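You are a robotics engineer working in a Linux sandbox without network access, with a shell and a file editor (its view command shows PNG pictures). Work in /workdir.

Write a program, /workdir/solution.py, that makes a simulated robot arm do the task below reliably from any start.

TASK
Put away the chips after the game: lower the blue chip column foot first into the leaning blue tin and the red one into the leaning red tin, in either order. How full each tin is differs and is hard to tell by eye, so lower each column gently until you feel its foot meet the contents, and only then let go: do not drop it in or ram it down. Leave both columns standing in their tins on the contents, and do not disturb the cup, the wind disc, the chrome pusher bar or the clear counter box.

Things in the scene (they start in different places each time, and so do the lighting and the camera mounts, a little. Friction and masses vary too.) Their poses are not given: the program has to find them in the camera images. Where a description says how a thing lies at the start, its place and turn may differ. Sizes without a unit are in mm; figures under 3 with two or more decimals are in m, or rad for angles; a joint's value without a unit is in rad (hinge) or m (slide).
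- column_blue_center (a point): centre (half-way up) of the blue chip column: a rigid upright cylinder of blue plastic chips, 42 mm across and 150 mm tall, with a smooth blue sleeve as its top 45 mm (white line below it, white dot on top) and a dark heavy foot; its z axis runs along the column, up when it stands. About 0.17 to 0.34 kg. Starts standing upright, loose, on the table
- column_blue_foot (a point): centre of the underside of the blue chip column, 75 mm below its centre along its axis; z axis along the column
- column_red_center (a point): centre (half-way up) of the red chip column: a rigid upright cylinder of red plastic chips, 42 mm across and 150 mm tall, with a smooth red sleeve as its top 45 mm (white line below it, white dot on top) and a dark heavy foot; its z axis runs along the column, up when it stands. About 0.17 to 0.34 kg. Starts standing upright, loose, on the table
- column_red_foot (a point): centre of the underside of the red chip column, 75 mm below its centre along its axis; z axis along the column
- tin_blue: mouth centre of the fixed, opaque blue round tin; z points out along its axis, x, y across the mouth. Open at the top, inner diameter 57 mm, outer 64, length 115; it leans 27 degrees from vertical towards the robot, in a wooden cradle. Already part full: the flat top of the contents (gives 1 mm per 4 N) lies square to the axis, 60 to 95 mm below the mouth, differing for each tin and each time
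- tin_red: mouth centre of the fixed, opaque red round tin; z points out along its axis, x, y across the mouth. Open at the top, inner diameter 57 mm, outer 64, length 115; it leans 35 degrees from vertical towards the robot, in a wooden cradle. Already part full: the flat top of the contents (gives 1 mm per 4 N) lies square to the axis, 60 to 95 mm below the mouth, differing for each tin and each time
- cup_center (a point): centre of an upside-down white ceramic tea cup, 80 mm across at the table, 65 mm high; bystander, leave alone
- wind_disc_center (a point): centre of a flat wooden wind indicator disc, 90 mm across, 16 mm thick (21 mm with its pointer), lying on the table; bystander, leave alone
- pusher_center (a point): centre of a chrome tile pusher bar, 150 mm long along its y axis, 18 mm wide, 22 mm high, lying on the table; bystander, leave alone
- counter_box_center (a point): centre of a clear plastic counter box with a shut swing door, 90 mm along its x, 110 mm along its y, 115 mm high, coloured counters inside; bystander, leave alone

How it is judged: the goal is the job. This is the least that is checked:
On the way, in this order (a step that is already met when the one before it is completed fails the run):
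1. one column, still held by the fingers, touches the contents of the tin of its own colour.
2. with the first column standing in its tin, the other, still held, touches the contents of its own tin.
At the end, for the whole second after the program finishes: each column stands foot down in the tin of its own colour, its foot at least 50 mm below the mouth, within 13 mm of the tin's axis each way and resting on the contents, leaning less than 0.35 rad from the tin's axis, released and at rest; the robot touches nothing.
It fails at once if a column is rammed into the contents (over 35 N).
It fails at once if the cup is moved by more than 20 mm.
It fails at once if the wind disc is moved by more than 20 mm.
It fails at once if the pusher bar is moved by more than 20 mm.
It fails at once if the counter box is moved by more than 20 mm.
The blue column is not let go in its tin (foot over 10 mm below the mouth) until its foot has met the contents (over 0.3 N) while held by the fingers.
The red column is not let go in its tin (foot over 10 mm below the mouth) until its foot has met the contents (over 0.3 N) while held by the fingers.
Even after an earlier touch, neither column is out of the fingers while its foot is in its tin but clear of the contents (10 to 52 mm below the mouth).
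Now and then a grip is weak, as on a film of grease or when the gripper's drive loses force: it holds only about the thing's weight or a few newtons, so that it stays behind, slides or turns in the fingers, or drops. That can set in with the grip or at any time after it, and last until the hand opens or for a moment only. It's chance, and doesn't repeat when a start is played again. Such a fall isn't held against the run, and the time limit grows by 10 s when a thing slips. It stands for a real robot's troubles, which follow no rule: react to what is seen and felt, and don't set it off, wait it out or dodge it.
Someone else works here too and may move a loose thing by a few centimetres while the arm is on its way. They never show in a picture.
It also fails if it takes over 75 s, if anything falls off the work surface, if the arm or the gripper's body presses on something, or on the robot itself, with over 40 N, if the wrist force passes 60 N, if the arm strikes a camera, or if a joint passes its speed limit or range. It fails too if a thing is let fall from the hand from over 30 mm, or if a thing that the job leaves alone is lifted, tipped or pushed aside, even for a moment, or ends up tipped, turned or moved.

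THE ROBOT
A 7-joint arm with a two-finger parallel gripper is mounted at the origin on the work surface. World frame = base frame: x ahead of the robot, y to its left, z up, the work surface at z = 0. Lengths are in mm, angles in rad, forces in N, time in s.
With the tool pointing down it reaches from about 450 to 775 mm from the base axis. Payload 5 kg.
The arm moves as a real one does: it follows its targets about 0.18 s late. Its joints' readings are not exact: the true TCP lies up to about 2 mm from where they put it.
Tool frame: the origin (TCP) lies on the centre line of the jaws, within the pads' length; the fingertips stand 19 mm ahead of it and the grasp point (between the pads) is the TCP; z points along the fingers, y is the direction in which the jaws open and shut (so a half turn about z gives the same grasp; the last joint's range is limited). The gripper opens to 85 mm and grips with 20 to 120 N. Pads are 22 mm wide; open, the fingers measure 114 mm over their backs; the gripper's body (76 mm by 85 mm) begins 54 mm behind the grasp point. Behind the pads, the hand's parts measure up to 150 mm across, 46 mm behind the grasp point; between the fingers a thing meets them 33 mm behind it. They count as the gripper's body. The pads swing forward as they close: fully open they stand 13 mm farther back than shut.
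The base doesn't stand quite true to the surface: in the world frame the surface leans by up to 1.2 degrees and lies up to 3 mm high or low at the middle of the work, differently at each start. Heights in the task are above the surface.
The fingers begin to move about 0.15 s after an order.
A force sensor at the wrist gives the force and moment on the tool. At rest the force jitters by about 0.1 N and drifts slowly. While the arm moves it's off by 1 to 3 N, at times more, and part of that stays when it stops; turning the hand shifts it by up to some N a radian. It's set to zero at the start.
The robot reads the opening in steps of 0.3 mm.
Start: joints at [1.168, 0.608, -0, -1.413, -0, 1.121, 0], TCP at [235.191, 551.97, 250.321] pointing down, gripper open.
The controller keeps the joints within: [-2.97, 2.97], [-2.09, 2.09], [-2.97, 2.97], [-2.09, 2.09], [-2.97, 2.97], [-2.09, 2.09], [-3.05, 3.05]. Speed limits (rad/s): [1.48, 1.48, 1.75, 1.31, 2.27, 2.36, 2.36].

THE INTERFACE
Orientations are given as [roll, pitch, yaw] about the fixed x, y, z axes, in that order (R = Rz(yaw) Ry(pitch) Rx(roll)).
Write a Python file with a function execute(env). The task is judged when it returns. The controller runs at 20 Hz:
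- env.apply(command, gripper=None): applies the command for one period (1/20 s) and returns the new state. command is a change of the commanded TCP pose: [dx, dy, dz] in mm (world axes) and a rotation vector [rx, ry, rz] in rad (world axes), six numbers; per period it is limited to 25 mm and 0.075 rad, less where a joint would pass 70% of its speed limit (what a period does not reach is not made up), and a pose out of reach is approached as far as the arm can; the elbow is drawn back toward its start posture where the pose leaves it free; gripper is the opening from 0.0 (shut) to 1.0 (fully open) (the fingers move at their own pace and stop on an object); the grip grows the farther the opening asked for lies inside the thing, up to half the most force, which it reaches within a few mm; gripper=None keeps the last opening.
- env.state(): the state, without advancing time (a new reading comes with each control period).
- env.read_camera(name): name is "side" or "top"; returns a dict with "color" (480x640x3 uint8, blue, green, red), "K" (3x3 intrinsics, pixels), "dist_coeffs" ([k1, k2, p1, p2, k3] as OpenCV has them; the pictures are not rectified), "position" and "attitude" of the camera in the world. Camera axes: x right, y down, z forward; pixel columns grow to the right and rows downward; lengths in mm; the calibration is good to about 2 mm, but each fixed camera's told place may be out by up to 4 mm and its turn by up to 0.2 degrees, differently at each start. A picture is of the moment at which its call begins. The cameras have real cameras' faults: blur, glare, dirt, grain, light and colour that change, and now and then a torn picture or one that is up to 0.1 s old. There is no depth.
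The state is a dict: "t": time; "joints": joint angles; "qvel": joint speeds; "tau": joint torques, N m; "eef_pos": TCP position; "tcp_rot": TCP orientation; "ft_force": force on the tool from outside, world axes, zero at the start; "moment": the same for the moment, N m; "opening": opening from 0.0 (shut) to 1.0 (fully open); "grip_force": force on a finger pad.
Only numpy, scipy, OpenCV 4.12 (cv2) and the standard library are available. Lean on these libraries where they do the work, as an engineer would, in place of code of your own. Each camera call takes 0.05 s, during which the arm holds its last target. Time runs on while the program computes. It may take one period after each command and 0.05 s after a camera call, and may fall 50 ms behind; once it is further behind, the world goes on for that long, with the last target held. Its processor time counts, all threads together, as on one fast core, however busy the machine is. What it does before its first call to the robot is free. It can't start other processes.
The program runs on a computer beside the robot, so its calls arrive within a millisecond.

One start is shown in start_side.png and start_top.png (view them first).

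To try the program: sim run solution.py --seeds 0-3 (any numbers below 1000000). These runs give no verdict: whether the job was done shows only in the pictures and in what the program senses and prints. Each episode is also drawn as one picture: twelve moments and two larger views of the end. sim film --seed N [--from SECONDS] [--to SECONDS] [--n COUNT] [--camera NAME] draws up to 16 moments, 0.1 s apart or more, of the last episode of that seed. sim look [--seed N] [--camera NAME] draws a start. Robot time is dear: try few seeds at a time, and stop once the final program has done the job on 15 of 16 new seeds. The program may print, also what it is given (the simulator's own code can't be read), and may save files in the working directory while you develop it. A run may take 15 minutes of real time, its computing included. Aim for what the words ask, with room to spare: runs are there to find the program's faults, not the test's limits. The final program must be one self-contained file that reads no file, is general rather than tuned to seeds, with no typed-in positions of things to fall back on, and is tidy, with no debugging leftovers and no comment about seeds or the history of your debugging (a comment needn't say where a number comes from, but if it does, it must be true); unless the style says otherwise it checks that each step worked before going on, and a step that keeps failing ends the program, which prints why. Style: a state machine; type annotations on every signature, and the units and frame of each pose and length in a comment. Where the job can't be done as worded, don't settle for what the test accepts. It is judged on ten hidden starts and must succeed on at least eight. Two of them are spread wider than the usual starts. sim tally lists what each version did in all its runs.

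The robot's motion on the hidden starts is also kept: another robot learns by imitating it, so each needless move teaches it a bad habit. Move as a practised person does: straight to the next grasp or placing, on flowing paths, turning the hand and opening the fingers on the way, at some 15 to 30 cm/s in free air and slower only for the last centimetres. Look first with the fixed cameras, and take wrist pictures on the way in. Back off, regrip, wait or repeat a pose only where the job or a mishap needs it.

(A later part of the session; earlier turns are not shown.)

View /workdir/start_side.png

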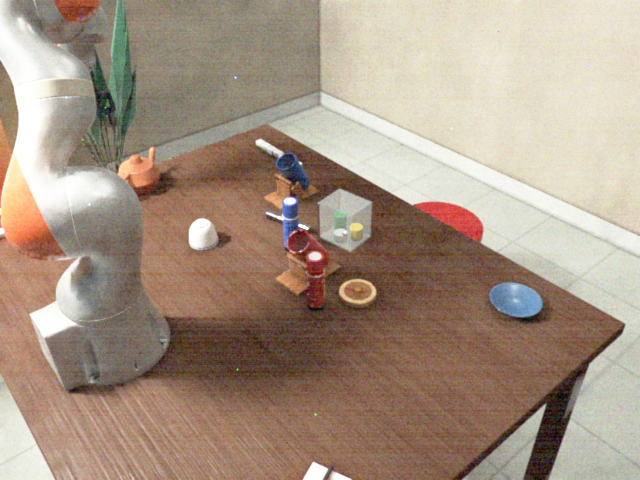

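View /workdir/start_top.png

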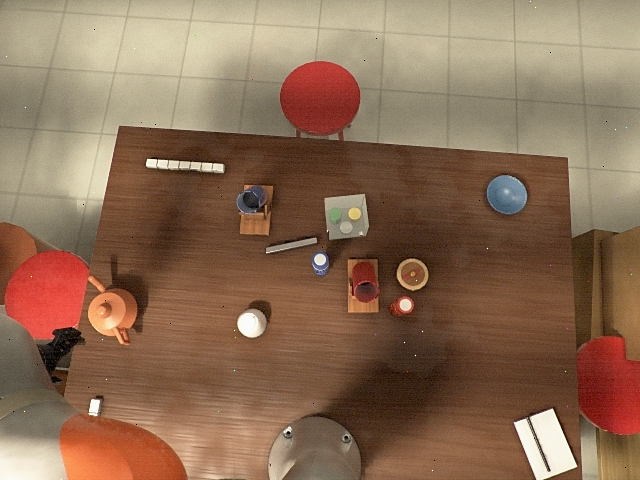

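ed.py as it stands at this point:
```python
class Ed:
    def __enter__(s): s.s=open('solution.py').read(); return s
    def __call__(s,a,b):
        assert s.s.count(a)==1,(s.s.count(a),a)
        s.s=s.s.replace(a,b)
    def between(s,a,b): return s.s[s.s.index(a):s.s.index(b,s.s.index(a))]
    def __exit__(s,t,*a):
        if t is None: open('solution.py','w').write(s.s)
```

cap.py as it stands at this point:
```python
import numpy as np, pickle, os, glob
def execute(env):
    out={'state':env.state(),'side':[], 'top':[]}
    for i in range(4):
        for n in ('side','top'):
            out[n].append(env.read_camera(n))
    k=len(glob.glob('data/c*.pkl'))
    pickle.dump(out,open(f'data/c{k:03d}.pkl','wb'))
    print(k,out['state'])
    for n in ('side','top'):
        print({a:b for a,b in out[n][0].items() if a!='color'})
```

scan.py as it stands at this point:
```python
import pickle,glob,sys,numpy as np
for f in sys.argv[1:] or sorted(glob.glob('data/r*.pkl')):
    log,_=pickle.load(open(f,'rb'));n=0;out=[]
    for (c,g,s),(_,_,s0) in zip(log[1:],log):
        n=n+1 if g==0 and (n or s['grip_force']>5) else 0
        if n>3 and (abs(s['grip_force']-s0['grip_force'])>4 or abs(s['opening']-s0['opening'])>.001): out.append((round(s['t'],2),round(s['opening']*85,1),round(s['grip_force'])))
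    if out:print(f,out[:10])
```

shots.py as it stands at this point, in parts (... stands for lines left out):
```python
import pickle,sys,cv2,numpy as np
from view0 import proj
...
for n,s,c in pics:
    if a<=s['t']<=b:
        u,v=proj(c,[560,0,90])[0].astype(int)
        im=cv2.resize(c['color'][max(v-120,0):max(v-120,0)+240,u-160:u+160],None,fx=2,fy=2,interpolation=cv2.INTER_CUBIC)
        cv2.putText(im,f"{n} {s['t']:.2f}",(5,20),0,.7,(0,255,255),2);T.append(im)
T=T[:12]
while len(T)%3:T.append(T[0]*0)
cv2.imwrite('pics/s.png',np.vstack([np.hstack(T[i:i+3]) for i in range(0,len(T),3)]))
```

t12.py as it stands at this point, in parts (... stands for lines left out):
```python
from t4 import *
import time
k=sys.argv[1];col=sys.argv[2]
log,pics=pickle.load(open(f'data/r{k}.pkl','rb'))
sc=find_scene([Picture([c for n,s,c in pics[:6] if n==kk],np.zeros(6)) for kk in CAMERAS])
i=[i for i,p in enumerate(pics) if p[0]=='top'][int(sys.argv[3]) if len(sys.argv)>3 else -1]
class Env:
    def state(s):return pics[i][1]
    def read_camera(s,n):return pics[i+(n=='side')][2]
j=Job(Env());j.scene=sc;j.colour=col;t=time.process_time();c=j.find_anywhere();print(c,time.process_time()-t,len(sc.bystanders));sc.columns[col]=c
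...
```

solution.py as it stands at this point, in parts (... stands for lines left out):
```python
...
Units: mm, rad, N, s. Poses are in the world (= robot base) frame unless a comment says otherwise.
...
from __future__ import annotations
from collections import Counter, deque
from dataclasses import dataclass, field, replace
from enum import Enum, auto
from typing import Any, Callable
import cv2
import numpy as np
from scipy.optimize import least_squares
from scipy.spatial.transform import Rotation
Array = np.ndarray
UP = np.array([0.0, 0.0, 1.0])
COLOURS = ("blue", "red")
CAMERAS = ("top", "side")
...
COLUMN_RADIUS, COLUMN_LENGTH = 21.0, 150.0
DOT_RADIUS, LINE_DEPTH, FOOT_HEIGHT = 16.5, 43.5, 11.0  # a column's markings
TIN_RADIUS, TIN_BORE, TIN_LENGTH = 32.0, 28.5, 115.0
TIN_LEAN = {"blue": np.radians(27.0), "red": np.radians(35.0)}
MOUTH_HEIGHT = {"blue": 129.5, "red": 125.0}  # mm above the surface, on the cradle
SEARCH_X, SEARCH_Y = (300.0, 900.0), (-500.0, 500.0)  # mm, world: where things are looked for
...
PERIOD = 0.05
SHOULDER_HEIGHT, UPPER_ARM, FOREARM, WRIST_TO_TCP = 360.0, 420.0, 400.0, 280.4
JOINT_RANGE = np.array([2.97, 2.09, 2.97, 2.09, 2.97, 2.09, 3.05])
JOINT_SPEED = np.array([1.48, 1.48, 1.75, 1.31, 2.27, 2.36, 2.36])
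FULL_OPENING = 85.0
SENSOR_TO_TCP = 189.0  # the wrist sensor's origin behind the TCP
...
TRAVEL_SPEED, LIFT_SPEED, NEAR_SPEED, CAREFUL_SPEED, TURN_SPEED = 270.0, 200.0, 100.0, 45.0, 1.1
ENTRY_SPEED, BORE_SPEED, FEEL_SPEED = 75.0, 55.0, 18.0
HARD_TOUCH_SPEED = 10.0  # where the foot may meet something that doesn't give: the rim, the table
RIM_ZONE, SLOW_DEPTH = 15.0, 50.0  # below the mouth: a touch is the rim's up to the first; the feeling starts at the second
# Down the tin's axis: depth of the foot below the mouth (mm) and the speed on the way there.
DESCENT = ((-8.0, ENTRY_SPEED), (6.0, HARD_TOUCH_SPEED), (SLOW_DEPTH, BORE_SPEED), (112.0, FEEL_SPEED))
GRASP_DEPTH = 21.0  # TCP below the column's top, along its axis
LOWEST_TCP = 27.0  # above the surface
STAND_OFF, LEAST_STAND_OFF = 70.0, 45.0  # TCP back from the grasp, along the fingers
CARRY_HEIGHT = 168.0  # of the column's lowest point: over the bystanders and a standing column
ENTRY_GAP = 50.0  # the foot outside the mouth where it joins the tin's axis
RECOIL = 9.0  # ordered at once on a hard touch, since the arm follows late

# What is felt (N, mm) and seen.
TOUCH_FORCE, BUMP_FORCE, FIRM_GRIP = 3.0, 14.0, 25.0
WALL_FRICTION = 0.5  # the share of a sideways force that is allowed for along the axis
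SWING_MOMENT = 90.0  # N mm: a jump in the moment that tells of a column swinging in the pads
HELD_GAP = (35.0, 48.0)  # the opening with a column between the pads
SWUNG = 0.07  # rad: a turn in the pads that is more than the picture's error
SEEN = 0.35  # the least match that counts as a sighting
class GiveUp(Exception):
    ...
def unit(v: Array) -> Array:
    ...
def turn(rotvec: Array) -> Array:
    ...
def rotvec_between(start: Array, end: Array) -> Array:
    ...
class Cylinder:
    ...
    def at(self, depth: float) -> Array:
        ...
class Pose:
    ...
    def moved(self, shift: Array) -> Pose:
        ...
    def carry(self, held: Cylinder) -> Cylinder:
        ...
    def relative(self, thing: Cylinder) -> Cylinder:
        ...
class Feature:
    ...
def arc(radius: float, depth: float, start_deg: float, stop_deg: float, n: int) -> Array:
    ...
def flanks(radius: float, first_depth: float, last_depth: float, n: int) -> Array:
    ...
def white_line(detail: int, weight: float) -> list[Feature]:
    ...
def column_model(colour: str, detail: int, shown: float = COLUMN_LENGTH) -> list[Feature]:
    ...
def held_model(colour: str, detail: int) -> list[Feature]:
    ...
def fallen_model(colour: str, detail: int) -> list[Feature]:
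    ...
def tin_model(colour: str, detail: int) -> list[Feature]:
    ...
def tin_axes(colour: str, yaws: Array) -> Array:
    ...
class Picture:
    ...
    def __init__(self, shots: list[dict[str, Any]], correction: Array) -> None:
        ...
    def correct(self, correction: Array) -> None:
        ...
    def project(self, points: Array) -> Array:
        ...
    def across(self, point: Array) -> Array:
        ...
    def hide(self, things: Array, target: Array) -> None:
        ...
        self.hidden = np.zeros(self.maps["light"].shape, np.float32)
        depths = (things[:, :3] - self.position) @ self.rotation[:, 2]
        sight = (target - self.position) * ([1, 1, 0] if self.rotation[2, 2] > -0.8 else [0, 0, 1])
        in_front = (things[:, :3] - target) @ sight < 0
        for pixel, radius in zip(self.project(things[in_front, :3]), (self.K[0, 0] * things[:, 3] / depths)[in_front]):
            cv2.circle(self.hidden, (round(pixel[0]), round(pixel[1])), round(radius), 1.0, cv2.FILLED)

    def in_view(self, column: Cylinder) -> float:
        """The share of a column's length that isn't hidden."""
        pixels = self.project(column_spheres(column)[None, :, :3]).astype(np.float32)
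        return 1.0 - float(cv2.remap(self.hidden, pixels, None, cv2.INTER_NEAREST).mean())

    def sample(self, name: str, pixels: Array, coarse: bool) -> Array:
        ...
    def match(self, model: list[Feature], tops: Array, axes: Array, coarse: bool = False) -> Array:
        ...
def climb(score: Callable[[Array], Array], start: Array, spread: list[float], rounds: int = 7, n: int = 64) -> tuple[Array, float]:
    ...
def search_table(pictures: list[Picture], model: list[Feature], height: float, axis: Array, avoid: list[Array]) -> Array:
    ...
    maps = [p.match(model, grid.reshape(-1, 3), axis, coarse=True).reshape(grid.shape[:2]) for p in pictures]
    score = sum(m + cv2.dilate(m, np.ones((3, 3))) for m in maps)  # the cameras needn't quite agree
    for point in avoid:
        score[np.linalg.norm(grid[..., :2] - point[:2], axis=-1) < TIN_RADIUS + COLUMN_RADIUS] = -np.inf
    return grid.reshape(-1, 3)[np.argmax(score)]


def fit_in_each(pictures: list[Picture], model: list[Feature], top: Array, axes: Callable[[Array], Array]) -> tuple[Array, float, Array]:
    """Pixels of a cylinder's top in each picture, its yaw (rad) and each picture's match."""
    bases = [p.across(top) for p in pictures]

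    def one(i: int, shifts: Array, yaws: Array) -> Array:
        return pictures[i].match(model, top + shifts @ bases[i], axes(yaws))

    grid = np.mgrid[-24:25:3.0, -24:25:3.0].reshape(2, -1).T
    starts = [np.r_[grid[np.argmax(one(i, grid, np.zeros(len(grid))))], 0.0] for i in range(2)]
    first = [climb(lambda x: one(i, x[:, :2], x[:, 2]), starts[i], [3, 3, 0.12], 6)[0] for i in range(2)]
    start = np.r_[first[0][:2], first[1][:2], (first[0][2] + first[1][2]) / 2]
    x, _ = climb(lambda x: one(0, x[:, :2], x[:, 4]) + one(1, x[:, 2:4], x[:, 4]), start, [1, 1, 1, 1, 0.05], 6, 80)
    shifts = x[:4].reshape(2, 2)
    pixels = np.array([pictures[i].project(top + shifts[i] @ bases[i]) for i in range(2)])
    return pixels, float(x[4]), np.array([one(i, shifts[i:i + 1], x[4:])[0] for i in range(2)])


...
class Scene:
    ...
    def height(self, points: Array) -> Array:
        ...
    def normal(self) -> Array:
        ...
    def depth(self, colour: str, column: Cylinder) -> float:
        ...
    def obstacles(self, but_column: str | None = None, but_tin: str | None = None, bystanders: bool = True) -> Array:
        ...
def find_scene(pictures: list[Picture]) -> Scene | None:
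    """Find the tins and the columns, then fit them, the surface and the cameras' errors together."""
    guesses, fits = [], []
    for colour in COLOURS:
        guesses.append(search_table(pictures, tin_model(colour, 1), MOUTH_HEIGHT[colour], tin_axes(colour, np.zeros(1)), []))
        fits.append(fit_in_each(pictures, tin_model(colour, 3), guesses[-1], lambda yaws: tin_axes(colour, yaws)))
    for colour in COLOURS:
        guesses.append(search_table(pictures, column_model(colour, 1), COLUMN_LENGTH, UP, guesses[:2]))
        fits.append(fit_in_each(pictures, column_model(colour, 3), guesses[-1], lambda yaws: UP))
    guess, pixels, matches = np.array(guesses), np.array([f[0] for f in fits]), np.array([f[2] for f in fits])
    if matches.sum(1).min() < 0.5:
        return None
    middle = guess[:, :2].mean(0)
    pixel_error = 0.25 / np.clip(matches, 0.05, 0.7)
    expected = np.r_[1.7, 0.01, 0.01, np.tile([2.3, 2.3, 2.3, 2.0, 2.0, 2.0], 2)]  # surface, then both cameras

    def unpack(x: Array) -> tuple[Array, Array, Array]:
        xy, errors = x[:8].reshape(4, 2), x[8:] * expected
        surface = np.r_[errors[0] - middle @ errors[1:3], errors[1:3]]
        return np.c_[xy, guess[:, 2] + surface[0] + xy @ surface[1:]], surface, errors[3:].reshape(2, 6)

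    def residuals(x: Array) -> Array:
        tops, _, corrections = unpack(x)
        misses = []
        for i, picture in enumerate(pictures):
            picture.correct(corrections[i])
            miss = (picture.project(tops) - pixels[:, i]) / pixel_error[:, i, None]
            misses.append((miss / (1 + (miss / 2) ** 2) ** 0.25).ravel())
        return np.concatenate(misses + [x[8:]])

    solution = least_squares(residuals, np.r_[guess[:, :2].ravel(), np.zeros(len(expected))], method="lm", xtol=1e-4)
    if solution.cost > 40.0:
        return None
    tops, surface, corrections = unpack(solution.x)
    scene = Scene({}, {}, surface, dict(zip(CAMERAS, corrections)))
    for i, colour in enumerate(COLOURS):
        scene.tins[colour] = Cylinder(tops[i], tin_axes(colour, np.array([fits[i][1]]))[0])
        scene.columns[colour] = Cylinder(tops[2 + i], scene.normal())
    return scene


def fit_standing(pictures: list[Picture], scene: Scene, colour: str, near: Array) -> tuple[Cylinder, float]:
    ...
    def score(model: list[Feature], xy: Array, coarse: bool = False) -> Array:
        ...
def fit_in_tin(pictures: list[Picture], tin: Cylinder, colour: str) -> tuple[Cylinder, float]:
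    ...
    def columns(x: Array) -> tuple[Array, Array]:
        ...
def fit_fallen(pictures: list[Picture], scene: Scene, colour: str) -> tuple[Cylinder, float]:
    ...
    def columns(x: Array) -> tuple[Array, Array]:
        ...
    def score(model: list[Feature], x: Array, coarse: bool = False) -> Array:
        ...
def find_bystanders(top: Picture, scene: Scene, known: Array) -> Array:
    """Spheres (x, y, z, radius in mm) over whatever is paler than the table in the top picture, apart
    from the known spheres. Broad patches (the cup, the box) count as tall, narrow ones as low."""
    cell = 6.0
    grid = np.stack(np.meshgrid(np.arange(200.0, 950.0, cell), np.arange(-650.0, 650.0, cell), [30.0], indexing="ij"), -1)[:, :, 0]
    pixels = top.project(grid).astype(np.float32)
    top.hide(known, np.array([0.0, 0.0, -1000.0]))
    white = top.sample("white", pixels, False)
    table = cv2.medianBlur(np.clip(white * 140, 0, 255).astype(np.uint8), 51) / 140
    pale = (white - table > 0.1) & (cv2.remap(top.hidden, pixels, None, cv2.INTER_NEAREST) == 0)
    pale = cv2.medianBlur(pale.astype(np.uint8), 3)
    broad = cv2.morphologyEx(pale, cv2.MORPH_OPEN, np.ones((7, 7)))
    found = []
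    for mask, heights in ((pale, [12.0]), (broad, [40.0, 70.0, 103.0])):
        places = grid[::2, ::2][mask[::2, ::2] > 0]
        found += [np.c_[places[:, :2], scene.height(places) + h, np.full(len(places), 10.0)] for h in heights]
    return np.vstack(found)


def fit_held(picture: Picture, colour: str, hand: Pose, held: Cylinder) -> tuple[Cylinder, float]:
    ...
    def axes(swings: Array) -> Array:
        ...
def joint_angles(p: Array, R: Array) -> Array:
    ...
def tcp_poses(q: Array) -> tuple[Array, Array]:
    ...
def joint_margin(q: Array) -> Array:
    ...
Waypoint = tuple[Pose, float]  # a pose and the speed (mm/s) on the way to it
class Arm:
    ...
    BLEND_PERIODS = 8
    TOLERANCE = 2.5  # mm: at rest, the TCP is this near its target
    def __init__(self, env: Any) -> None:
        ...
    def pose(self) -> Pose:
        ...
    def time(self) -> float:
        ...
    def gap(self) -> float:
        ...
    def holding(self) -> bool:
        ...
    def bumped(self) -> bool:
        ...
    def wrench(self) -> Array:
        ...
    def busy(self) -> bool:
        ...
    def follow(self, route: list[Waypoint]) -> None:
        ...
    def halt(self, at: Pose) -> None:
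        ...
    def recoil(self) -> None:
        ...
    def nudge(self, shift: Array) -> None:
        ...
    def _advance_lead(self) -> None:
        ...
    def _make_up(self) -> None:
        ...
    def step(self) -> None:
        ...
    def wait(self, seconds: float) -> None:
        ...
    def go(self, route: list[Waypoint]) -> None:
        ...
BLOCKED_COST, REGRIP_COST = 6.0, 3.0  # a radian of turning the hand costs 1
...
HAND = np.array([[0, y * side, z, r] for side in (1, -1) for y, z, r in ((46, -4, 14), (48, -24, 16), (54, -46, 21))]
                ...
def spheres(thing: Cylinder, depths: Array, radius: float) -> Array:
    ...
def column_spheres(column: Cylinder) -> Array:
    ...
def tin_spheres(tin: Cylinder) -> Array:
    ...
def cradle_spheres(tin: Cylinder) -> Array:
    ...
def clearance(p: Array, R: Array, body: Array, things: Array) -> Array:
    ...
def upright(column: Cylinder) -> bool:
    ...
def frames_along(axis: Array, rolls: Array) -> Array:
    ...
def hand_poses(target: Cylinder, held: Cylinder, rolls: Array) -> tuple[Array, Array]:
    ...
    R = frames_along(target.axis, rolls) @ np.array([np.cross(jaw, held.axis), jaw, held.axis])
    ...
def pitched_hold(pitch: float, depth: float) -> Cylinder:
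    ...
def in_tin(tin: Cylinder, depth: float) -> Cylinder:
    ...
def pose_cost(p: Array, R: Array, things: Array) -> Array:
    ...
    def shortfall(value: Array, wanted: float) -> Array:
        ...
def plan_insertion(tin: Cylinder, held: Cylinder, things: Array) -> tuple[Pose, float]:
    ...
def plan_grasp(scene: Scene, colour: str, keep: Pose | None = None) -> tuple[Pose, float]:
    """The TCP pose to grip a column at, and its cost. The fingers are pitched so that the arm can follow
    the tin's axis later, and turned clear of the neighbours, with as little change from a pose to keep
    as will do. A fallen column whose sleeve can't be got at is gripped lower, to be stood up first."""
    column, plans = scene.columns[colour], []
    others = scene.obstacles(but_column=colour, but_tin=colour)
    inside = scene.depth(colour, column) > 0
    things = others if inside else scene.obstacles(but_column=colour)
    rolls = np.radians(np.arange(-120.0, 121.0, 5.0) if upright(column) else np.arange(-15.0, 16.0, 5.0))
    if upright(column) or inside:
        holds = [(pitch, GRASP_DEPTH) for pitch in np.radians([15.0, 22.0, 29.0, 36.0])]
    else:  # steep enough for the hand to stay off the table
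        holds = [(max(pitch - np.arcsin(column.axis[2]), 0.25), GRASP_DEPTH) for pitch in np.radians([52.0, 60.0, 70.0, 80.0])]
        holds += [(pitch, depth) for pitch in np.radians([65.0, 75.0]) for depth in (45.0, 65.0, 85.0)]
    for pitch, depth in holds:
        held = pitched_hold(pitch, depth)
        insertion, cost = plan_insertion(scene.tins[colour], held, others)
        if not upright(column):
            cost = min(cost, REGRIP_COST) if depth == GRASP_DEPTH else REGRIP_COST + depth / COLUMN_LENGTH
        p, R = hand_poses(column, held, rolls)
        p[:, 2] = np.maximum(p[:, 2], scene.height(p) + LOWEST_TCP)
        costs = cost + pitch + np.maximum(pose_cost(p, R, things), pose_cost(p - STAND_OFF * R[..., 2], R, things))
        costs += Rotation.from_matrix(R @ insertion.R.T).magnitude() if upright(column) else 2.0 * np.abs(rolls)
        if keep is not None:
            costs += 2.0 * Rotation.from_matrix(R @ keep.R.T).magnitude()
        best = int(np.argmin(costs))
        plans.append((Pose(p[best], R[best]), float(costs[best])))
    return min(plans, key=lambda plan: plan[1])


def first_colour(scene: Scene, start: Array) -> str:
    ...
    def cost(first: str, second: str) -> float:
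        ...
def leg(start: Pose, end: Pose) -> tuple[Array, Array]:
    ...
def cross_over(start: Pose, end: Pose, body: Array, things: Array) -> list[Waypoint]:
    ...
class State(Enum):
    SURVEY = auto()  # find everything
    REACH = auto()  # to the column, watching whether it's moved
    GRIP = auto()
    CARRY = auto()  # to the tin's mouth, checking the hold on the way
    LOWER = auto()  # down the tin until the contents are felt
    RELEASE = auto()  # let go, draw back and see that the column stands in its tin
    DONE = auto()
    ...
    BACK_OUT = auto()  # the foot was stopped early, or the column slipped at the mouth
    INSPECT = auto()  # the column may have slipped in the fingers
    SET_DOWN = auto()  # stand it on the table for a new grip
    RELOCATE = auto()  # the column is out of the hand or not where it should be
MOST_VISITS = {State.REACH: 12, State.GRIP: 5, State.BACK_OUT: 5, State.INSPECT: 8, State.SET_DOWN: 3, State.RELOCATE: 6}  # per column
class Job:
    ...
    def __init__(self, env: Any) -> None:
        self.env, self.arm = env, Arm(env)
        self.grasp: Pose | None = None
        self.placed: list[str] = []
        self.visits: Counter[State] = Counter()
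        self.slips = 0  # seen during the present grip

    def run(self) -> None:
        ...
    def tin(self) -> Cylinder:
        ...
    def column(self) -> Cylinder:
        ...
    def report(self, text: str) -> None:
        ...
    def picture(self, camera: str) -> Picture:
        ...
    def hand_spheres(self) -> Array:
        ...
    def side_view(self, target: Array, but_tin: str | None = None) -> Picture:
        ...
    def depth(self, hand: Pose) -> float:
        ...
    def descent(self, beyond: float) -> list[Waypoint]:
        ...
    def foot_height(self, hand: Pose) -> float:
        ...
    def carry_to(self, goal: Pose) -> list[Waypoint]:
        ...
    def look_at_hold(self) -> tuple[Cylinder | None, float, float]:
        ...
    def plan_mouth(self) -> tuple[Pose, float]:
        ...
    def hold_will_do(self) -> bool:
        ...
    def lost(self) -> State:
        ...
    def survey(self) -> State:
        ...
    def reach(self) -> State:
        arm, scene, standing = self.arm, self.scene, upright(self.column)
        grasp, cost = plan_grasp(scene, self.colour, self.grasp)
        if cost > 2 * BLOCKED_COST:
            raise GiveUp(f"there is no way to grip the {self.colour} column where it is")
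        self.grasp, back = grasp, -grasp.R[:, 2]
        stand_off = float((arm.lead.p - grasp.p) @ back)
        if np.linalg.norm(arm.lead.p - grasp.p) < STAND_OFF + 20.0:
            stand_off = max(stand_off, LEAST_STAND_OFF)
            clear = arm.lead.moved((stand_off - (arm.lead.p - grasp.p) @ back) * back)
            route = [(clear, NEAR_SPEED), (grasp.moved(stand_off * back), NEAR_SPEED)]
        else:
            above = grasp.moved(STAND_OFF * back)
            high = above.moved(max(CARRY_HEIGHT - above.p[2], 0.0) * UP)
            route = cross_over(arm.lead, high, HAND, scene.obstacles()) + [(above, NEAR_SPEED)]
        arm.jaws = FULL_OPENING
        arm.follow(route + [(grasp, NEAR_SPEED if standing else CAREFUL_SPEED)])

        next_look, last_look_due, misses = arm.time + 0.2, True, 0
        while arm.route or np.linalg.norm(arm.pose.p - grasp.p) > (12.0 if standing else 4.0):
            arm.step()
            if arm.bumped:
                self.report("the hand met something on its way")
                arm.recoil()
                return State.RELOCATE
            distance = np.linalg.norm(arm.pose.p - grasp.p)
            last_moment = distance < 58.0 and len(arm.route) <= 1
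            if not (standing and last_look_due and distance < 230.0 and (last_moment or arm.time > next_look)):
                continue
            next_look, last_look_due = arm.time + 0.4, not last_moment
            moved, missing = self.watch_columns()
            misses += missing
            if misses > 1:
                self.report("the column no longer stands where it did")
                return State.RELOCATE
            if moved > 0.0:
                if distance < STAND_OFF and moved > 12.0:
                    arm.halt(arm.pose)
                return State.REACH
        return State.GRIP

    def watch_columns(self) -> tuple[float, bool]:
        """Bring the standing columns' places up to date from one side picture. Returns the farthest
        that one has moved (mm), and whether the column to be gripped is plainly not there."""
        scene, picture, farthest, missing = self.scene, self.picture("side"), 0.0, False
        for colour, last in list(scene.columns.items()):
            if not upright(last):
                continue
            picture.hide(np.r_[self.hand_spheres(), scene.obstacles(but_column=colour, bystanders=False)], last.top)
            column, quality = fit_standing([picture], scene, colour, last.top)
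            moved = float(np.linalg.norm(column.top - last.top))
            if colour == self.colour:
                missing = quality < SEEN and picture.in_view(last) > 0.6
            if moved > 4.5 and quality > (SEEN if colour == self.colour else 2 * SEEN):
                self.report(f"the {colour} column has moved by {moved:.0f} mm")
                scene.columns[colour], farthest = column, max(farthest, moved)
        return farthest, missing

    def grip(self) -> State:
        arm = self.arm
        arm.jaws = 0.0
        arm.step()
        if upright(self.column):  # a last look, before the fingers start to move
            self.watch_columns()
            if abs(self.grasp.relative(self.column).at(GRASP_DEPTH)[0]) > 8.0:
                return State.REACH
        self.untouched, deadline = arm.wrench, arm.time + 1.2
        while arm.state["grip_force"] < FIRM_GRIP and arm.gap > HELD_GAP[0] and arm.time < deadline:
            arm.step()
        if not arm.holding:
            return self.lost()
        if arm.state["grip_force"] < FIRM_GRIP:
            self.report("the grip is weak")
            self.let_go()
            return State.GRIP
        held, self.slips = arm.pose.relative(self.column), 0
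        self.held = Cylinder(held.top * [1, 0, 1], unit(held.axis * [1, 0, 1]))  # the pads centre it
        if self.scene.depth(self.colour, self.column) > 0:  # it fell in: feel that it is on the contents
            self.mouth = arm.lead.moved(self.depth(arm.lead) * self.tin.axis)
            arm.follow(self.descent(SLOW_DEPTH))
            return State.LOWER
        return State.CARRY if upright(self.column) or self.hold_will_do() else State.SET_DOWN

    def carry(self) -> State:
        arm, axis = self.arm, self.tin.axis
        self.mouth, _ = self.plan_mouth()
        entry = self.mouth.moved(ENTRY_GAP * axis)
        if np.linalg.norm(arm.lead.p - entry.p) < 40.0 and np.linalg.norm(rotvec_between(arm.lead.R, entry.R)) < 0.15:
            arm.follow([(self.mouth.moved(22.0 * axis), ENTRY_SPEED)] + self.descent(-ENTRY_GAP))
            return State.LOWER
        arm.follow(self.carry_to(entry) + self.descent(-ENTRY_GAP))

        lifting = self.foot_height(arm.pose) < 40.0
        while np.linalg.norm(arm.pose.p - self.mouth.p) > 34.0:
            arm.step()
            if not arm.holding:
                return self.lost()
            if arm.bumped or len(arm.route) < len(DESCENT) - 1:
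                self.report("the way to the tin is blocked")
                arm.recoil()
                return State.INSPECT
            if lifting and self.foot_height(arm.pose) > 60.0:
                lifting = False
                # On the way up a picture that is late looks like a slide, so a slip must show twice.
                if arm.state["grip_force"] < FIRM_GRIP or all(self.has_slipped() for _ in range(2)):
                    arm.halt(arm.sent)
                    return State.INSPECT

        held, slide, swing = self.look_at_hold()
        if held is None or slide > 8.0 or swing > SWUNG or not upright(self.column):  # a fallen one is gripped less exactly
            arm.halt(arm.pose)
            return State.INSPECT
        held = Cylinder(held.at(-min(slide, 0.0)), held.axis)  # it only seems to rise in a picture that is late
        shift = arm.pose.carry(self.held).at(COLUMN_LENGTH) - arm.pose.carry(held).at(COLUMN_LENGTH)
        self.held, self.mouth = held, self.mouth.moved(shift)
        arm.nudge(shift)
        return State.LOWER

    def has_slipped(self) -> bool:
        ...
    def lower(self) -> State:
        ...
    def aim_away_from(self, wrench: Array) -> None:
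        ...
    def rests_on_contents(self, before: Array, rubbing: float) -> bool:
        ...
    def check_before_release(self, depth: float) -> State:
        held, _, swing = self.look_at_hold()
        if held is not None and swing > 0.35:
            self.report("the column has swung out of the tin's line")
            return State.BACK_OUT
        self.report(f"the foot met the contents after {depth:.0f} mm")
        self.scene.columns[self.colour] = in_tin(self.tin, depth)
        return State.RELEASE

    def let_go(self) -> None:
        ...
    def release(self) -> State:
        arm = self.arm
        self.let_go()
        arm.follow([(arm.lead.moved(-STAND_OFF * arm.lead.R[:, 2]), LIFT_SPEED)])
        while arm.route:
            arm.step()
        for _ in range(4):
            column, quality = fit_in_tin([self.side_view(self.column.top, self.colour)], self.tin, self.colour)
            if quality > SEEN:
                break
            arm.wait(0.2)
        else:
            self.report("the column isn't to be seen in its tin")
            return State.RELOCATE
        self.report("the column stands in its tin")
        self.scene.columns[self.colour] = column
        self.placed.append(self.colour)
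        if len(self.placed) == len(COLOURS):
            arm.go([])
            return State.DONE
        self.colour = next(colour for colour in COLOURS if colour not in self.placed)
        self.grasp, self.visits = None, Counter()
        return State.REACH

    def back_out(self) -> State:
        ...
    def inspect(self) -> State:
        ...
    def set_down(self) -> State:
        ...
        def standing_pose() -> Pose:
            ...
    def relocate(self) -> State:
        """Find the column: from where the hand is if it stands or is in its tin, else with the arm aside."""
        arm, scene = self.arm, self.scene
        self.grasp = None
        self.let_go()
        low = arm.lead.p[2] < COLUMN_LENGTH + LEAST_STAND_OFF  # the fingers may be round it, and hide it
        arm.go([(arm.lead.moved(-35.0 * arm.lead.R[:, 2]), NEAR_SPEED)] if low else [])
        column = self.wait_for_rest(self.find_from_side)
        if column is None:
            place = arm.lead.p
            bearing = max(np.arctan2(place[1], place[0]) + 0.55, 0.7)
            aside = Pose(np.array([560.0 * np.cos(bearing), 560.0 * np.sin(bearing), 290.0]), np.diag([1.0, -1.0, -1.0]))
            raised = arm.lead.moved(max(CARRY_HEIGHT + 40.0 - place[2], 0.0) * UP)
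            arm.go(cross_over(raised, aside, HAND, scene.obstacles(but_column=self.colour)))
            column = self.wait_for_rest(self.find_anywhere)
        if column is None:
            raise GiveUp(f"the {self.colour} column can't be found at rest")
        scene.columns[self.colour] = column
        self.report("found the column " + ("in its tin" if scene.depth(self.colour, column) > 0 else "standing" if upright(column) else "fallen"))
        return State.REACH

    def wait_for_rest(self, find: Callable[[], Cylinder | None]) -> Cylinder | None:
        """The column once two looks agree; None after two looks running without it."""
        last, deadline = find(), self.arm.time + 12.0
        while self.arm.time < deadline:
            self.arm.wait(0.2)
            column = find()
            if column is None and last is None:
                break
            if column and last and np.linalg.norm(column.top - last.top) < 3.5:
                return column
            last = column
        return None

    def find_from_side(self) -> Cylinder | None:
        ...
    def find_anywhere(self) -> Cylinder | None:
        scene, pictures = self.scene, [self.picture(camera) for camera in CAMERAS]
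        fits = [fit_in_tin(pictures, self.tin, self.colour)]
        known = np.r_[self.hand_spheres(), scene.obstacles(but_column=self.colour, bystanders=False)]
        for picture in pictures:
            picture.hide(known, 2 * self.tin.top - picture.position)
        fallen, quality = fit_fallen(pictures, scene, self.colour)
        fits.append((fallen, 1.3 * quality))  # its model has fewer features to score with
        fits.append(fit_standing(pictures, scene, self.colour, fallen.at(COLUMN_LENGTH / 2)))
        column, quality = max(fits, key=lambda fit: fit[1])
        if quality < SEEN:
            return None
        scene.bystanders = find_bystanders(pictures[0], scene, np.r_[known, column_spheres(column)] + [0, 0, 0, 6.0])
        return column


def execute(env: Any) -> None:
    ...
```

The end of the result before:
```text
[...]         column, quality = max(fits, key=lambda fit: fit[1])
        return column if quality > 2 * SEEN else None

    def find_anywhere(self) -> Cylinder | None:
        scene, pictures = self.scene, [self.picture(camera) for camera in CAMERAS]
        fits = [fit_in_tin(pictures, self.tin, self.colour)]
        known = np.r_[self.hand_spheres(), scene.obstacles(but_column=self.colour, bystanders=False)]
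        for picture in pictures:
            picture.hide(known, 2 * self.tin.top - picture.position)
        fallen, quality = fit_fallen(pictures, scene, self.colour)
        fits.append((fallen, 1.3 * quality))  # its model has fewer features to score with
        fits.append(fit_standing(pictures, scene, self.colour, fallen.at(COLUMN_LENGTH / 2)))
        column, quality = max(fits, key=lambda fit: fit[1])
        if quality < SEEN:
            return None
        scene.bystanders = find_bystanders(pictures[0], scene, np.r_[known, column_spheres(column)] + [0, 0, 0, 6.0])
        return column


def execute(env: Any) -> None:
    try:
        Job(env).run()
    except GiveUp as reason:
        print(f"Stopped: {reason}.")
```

```bash
cd /workdir; python3 - <<'E'
from ed import Ed
with Ed() as r:
    r(r.between('    def hide(','    def in_view'),'''    def hide(self, things: Array, target: Array | None = None) -> None:
        """Leave out of all matches what spheres (x, y, z, radius in mm) cover: all of them, or those
        that stand nearer to the camera than a target (mm) does."""
        if target is not None:
            things = things[(things[:, :2] - target[:2]) @ (target - self.position)[:2] < 0]
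        self.hidden = np.zeros(self.maps["light"].shape, np.float32)
        radii = self.K[0, 0] * things[:, 3] / ((things[:, :3] - self.position) @ self.rotation[:, 2])
        for (u, v), radius in zip(self.project(things[:, :3]), radii):
            cv2.circle(self.hidden, (round(u), round(v)), round(radius), 1.0, cv2.FILLED)

''')
    r('top.hide(known, np.array([0.0, 0.0, -1000.0]))','top.hide(known)')
    r('picture.hide(known, 2 * self.tin.top - picture.position)','picture.hide(known)')
    r('while np.linalg.norm(arm.pose.p - self.mouth.p) > 34.0:','while len(arm.route) > len(DESCENT) or np.linalg.norm(arm.pose.p - self.mouth.p) > 34.0:')
    r(r.between('        self.grasp, back =','        next_look, last'),'''        self.grasp, arm.jaws = grasp, FULL_OPENING
        arm.follow(self.way_in(grasp) + [(grasp, NEAR_SPEED if standing else CAREFUL_SPEED)])

''')
    r('''    def watch_columns(self)''','''    def way_in(self, grasp: Pose) -> list[Waypoint]:
        """The way to a place from which the open hand can go straight to a grasp."""
        lead, back = self.arm.lead, -grasp.R[:, 2]
        offset = lead.p - grasp.p
        if np.linalg.norm(offset) > STAND_OFF + 20.0:
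            above = grasp.moved(STAND_OFF * back)
            high = above.moved(max(CARRY_HEIGHT - above.p[2], 0.0) * UP)
            return cross_over(lead, high, HAND, self.scene.obstacles()) + [(above, NEAR_SPEED)]
        if np.linalg.norm(np.cross(offset, back)) < JAW_PLAY and np.linalg.norm(rotvec_between(lead.R, grasp.R)) < 0.1:
            return []
        stand_off = max(float(offset @ back), LEAST_STAND_OFF)
        return [(lead.moved((stand_off - offset @ back) * back), NEAR_SPEED), (grasp.moved(stand_off * back), NEAR_SPEED)]

    def watch_columns(self)''')
    r('moved > 12.0:','moved > JAW_PLAY:')
    r('CARRY_HEIGHT = 168','JAW_PLAY = 12.0  # how far off centre the open fingers may pass a column\nCARRY_HEIGHT = 168')
    r('''        self.report("the column stands in its tin")
        self.scene.columns[self.colour] = column
        self.placed.append(self.colour)
        if len(self.placed) == len(COLOURS):
            arm.go([])
            return State.DONE
''','''        self.scene.columns[self.colour] = column
        return self.next_column()

    def next_column(self) -> State:
        self.report("the column stands in its tin")
        self.placed.append(self.colour)
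        if len(self.placed) == len(COLOURS):
            self.arm.go([])
            return State.DONE
''')
    r('''        self.grasp, self.visits = None, Counter()
''','''        self.grasp, self.met_contents, self.visits = None, False, Counter()
        self.scene.bystanders = self.scene.bystanders[:0]
''')
    r('''during the present grip
''','''during the present grip
        self.met_contents = False  # before the column was last let go
''')
    r('''        self.scene.columns[self.colour] = in_tin(self.tin, depth)
''','''        self.scene.columns[self.colour], self.met_contents = in_tin(self.tin, depth), True
''')
    r('held, self.slips = arm.pose.relative(self.column), 0','held, self.slips, self.met_contents = arm.pose.relative(self.column), 0, False')
    r(r.between('        self.report("found the column "','    def wait_for_rest'),'''        inside = scene.depth(self.colour, column) > 0
        self.report("found the column " + ("in its tin" if inside else "standing" if upright(column) else "fallen"))
        return self.next_column() if inside and self.met_contents else State.REACH

''')
    r(r.between('def fit_in_each','    start = np.r_[first'),'''def fit_in_each(pictures: list[Picture], model: list[Feature], top: Array, axes: Callable[[Array], Array],
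                yaws: list[float]) -> tuple[Array, float, Array]:
    """Pixels of a cylinder's top in each picture, its yaw (rad) and each picture's match. The search
    starts near a top (mm), from each of the yaws; axes gives the cylinder's axis for a batch of yaws."""
    bases = [p.across(top) for p in pictures]

    def one(i: int, shifts: Array, turns: Array) -> Array:
        return pictures[i].match(model, top + shifts @ bases[i], axes(turns))

    steps = np.arange(-24.0, 25.0, 3.0)
    grid = np.array(np.meshgrid(steps, steps, yaws)).reshape(3, -1).T
    starts = [grid[np.argmax(one(i, grid[:, :2], grid[:, 2]))] for i in range(2)]
    first = [climb(lambda x: one(i, x[:, :2], x[:, 2]), starts[i], [3, 3, 0.12], 6)[0] for i in range(2)]
''')
    r('lambda yaws: tin_axes(colour, yaws)))','lambda yaws: tin_axes(colour, yaws), [-0.35, 0.0, 0.35]))')
    r('lambda yaws: UP))','lambda yaws: UP, [0.0]))')
E
cat > t13.py <<'E'
from solution import *
import pickle,glob,time,copy
np.set_printoptions(precision=1,suppress=True,linewidth=200)
C=np.array([550,0,0.]);worst=[]
for f in sorted(glob.glob('data/c*.pkl'))+sorted(glob.glob('data/r*.pkl')):
    d=pickle.load(open(f,'rb'))
    if not isinstance(d,dict): d={k:[c for n,s,c in d[1][:6] if n==k] for k in CAMERAS}
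    t=time.process_time();s0=find_scene([Picture(d[n][:3],np.zeros(6)) for n in CAMERAS]);t=time.process_time()-t
    for a in(-.35,.35):
        R=Rotation.from_rotvec([0,0,a])
        P=[Picture([dict(c,position=C+R.apply(c['position']-C),attitude=(R*Rotation.from_euler('xyz',c['attitude'])).as_euler('xyz')) for c in d[n][:3]],np.zeros(6)) for n in CAMERAS]
        s=find_scene(P)
        if s is None: print(f,a,'None');continue
        e=[np.linalg.norm(C+R.apply(getattr(s0,k)[c].top-C)-getattr(s,k)[c].top) for k in('tins','columns') for c in COLOURS]+[np.degrees(np.linalg.norm(R.apply(s0.tins[c].axis)-s.tins[c].axis)) for c in COLOURS]
        worst.append(e)
        if max(e)>2:print(f,a,np.array(e))
print(len(worst),np.max(worst,0),np.mean(worst,0),t)
E
cat > t14.py <<'E'
from solution import *
from collections import Counter
rng=np.random.default_rng(1);res=[]
while len(res)<400:
    s=rng.choice([-1,1]);tins={}
    for c,sg in zip(COLOURS,(s,-s)): tins[c]=Cylinder(np.array([rng.uniform(410,760),sg*rng.uniform(40,400),MOUTH_HEIGHT[c]]),tin_axes(c,np.array([rng.uniform(-.42,.42)]))[0])
    cols={c:Cylinder(np.array([rng.uniform(350,650),rng.uniform(-280,280),150]),UP) for c in COLOURS}
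    cen=[t.at(40)[:2] for t in tins.values()]
    if np.linalg.norm(cen[0]-cen[1])<170 or np.linalg.norm(cols['red'].top-cols['blue'].top)<90 or min(np.linalg.norm(c.top[:2]-t) for c in cols.values() for t in cen)<105 or max(np.linalg.norm(t) for t in cen)>820:continue
    sc=Scene(tins,cols,np.zeros(3),{});start=Pose(np.array([235.,552,250]),Rotation.from_euler('xyz',[np.pi,0,1.168]).as_matrix())
    a=first_colour(sc,start.p);row=[]
    for c in (a,[k for k in COLOURS if k!=a][0]):
        g,cost=plan_grasp(sc,c);h=g.relative(sc.columns[c]);m,ic=plan_insertion(tins[c],h,sc.obstacles(c,c))
        r1=cross_over(start,g.moved(-70*g.R[:,2]),HAND,sc.obstacles());r2=cross_over(g.moved(168*UP),m.moved(50*tins[c].axis),np.r_[HAND,column_spheres(h)],sc.obstacles(c))
        W=[w[0] for w in r1+r2]+[g,m,m.moved(-95*tins[c].axis)];p=np.array([w.p for w in W]);R=np.array([w.R for w in W])
        row+=[cost,joint_margin(joint_angles(p,R)).min(),clearance(p,R,HAND,sc.obstacles(c,c)).min(),max(w[0].p[2] for w in r1+r2)]
        sc.columns[c]=in_tin(tins[c],70);start=m.moved(-70*tins[c].axis-70*m.R[:,2])
    res.append(row)
    if min(row[1],row[5])<0.0 or max(row[0],row[4])>8:print(np.round(row,2),[t.top.round() for t in tins.values()],[c.top.round() for c in cols.values()][:0])
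print(np.percentile(res,[0,2,50,98,100],0).round(2))
E
export OMP_NUM_THREADS=1; python3 t13.py & python3 t14.py; wait
```

```text
[ 1.1430e+01 -5.0000e-02  7.4780e+01  3.0052e+02  7.3000e-01  1.0000e-01
  4.1690e+01  2.9700e+02] [array([637., 251., 130.]), array([ 428., -116.,  125.])] []
[ 1.0120e+01 -3.0000e-02  3.5550e+01  2.9700e+02  9.2000e-01  1.2000e-01
  4.1050e+01  3.0399e+02] [array([485., 103., 130.]), array([436., -65., 125.])] []
[ 1.3760e+01 -7.0000e-02  1.0705e+02  3.0013e+02  7.3000e-01  8.0000e-02
  1.9690e+01  2.9700e+02] [array([ 515., -361.,  130.]), array([427.,  84., 125.])] []
[ 1.8080e+01 -9.0000e-02  2.5270e+01  3.2677e+02  8.1000e-01  5.0000e-02
  1.8690e+01  3.4899e+02] [array([ 696., -335.,  130.]), array([415.,  72., 125.])] []
[ 8.310e+00 -1.000e-02  3.278e+01  2.970e+02  7.300e-01  1.400e-01
  2.295e+01  2.970e+02] [array([717., 259., 130.]), array([443., -83., 125.])] []
[ 1.4980e+01 -7.0000e-02  5.6520e+01  3.0866e+02  7.4000e-01  7.0000e-02
  1.6740e+01  2.9700e+02] [array([ 418., -328.,  130.]), array([421.,  44., 125.])] []
[ 1.2250e+01 -5.0000e-02  5.3460e+01  3.0670e+02  7.3000e-01  9.0000e-02
  1.6560e+01  3.6399e+02] [array([490., 391., 130.]), array([424., -96., 125.])] []
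[[ 7.3000e-01 -9.0000e-02  1.8440e+01  2.9700e+02  7.3000e-01  0.0000e+00
   1.3120e+01  2.9700e+02]
 [ 7.3000e-01  3.0000e-02  2.0660e+01  2.9700e+02  7.3000e-01  7.0000e-02
   1.5280e+01  2.9700e+02]
 [ 8.7000e-01  2.1000e-01  8.2170e+01  2.9700e+02  8.7000e-01  2.3000e-01
   2.2690e+01  2.9700e+02]
 [ 5.3600e+00  5.2000e-01  3.1530e+02  3.1899e+02  2.3900e+00  5.2000e-01
   4.1690e+01  3.4924e+02]
 [ 1.8080e+01  5.9000e-01  4.3501e+02  3.2677e+02  7.0600e+00  6.0000e-01
   4.1910e+01  3.7663e+02]]
104 [0.3 0.5 0.2 0.2 0.8 0.8] [0.1 0.1 0.1 0.1 0.1 0.1] 0.4841106020000012
```

```bash
cd /workdir; sed -i 's/np.radians(\[15.0, 22.0, 29.0, 36.0\])/np.radians(np.arange(15.0, 51.0, 7.0))/' solution.py; OMP_NUM_THREADS=1 python3 t14.py | tail -8; sim run solution.py --seeds 100-107
```

```text
 [7.3000e-01 7.0000e-02 2.0910e+01 2.9700e+02 7.3000e-01 9.0000e-02
  1.5280e+01 2.9700e+02]
 [8.7000e-01 2.1000e-01 8.0560e+01 2.9700e+02 8.7000e-01 2.4000e-01
  2.3020e+01 2.9700e+02]
 [1.9100e+00 5.2000e-01 3.1530e+02 3.1899e+02 1.8200e+00 5.2000e-01
  4.1910e+01 3.4924e+02]
 [4.3800e+00 5.9000e-01 4.3501e+02 3.1899e+02 3.0900e+00 6.0000e-01
  4.4560e+01 3.7663e+02]]
seed 100: ran (23.01 s, 0.36 s of it while the program computed)
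  peaks (forces smoothed over 0.04 s; joint_speed as a share of its limit): {'wrist_N': 10.71, 'joint_speed': 0.4}
  printed:
     11.1 s  [blue] the foot met the contents after 93 mm
     11.9 s  [blue] the column stands in its tin
     20.4 s  [red] the foot met the contents after 64 mm
     21.1 s  [red] the column stands in its tin
seed 101: ran (24.55 s, 0.35 s of it while the program computed)
  peaks (forces smoothed over 0.04 s; joint_speed as a share of its limit): {'wrist_N': 11.89, 'joint_speed': 0.59}
  printed:
     11.1 s  [red] the foot met the contents after 69 mm
     11.8 s  [red] the column stands in its tin
     21.9 s  [blue] the foot met the contents after 86 mm
     22.6 s  [blue] the column stands in its tin
seed 102: ran (25.51 s, 0.41 s of it while the program computed)
  peaks (forces smoothed over 0.04 s; joint_speed as a share of its limit): {'wrist_N': 10.08, 'joint_speed': 0.6}; upsets: ['column_blue was moved 26 mm at 3.4 s']
  printed:
      3.5 s  [red] the blue column has moved by 26 mm
     12.7 s  [red] the foot met the contents after 92 mm
     13.4 s  [red] the column stands in its tin
     22.9 s  [blue] the foot met the contents after 85 mm
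     23.6 s  [blue] the column stands in its tin
seed 103: ran (24.02 s, 0.33 s of it while the program computed)
  peaks (forces smoothed over 0.04 s; joint_speed as a share of its limit): {'wrist_N': 10.39, 'joint_speed': 0.47}; upsets: ['column_blue was moved 18 mm at 2.5 s']
  printed:
      2.7 s  [red] the blue column has moved by 20 mm
     11.1 s  [red] the foot met the contents after 78 mm
     11.8 s  [red] the column stands in its tin
     21.3 s  [blue] the foot met the contents after 78 mm
     22.1 s  [blue] the column stands in its tin
seed 104: ran (23.92 s, 0.28 s of it while the program computed)
  peaks (forces smoothed over 0.04 s; joint_speed as a share of its limit): {'wrist_N': 11.36, 'joint_speed': 0.46}
  printed:
      9.7 s  [blue] the foot met the contents after 70 mm
     10.4 s  [blue] the column stands in its tin
     21.2 s  [red] the foot met the contents after 96 mm
     22.0 s  [red] the column stands in its tin
seed 105: ran (24.9 s, 0.25 s of it while the program computed)
  peaks (forces smoothed over 0.04 s; joint_speed as a share of its limit): {'wrist_N': 7.67, 'joint_speed': 0.52}; upsets: ['column_blue was moved 29 mm at 2.9 s']
  printed:
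      3.2 s  [blue] the blue column has moved by 28 mm
     12.1 s  [blue] the foot met the contents after 87 mm
     12.8 s  [blue] the column stands in its tin
     22.2 s  [red] the foot met the contents after 74 mm
     22.9 s  [red] the column stands in its tin
seed 106: ran (23.59 s, 0.29 s of it while the program computed)
  peaks (forces smoothed over 0.04 s; joint_speed as a share of its limit): {'wrist_N': 11.12, 'joint_speed': 0.55}
  printed:
      9.8 s  [red] the foot met the contents after 74 mm
     10.5 s  [red] the column stands in its tin
     20.9 s  [blue] the foot met the contents after 95 mm
     21.6 s  [blue] the column stands in its tin
seed 107: ran (24.21 s, 0.36 s of it while the program computed)
  peaks (forces smoothed over 0.04 s; joint_speed as a share of its limit): {'wrist_N': 10.4, 'joint_speed': 0.5}
  printed:
     11.9 s  [red] the foot met the contents after 89 mm
     12.6 s  [red] the column stands in its tin
     21.6 s  [blue] the foot met the contents after 70 mm
     22.3 s  [blue] the column stands in its tin
seed 100 drawn, picture: /workdir/pics/film_64_100.png
seed 101 drawn, picture: /workdir/pics/film_64_101.png
seed 102 drawn, picture: /workdir/pics/film_64_102.png
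seed 103 drawn, picture: /workdir/pics/film_64_103.png
seed 104 drawn, picture: /workdir/pics/film_64_104.png
seed 105 drawn, picture: /workdir/pics/film_64_105.png
seed 106 drawn, picture: /workdir/pics/film_64_106.png
seed 107 drawn, picture: /workdir/pics/film_64_107.png
8 run
```

```bash
cd /workdir; cat > ends.py <<'E'
import cv2,sys,glob,numpy as np
T=[]
for f in sys.argv[1:]:
    im=cv2.imread(f);a=im[675:,:600][70:330,130:470];b=im[675:,600:][100:360,170:470]
    t=np.hstack([a,b]);cv2.putText(t,f.split('_')[-1][:-4],(5,20),0,.7,(0,255,255),2);T.append(t)
while len(T)%3:T.append(T[0]*0)
cv2.imwrite('pics/s.png',np.vstack([np.hstack(T[i:i+3]) for i in range(0,len(T),3)]))
E
python3 ends.py pics/film_64_10*.png; cat > sp.py <<'E'
import pickle,sys,numpy as np,cv2
rows=[]
for k in sys.argv[1:]:
    log,pics=pickle.load(open(f'data/r{k}.pkl','rb'));t=np.array([l[2]['t'] for l in log]);p=np.array([l[2]['eef_pos'] for l in log]);o=np.array([l[2]['opening'] for l in log])
    v=np.r_[0,np.linalg.norm(np.diff(p,axis=0),axis=1)/np.diff(t)];im=np.full((400,1800,3),255,np.uint8)
    for y,c in((v,(0,0,255)),(p[:,2],(255,0,0)),(o*85,(0,150,0))):cv2.polylines(im,[np.c_[t*100,390-y].astype(np.int32)],False,c,2)
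    for s in range(18):cv2.putText(im,str(s),(s*100,15),0,.5,(0,0,0),1)
    rows.append(im)
cv2.imwrite('pics/sp.png',np.vstack(rows))
E
python3 sp.py 668953 547806
```

View /workdir/pics/s.png

View /workdir/pics/sp.png

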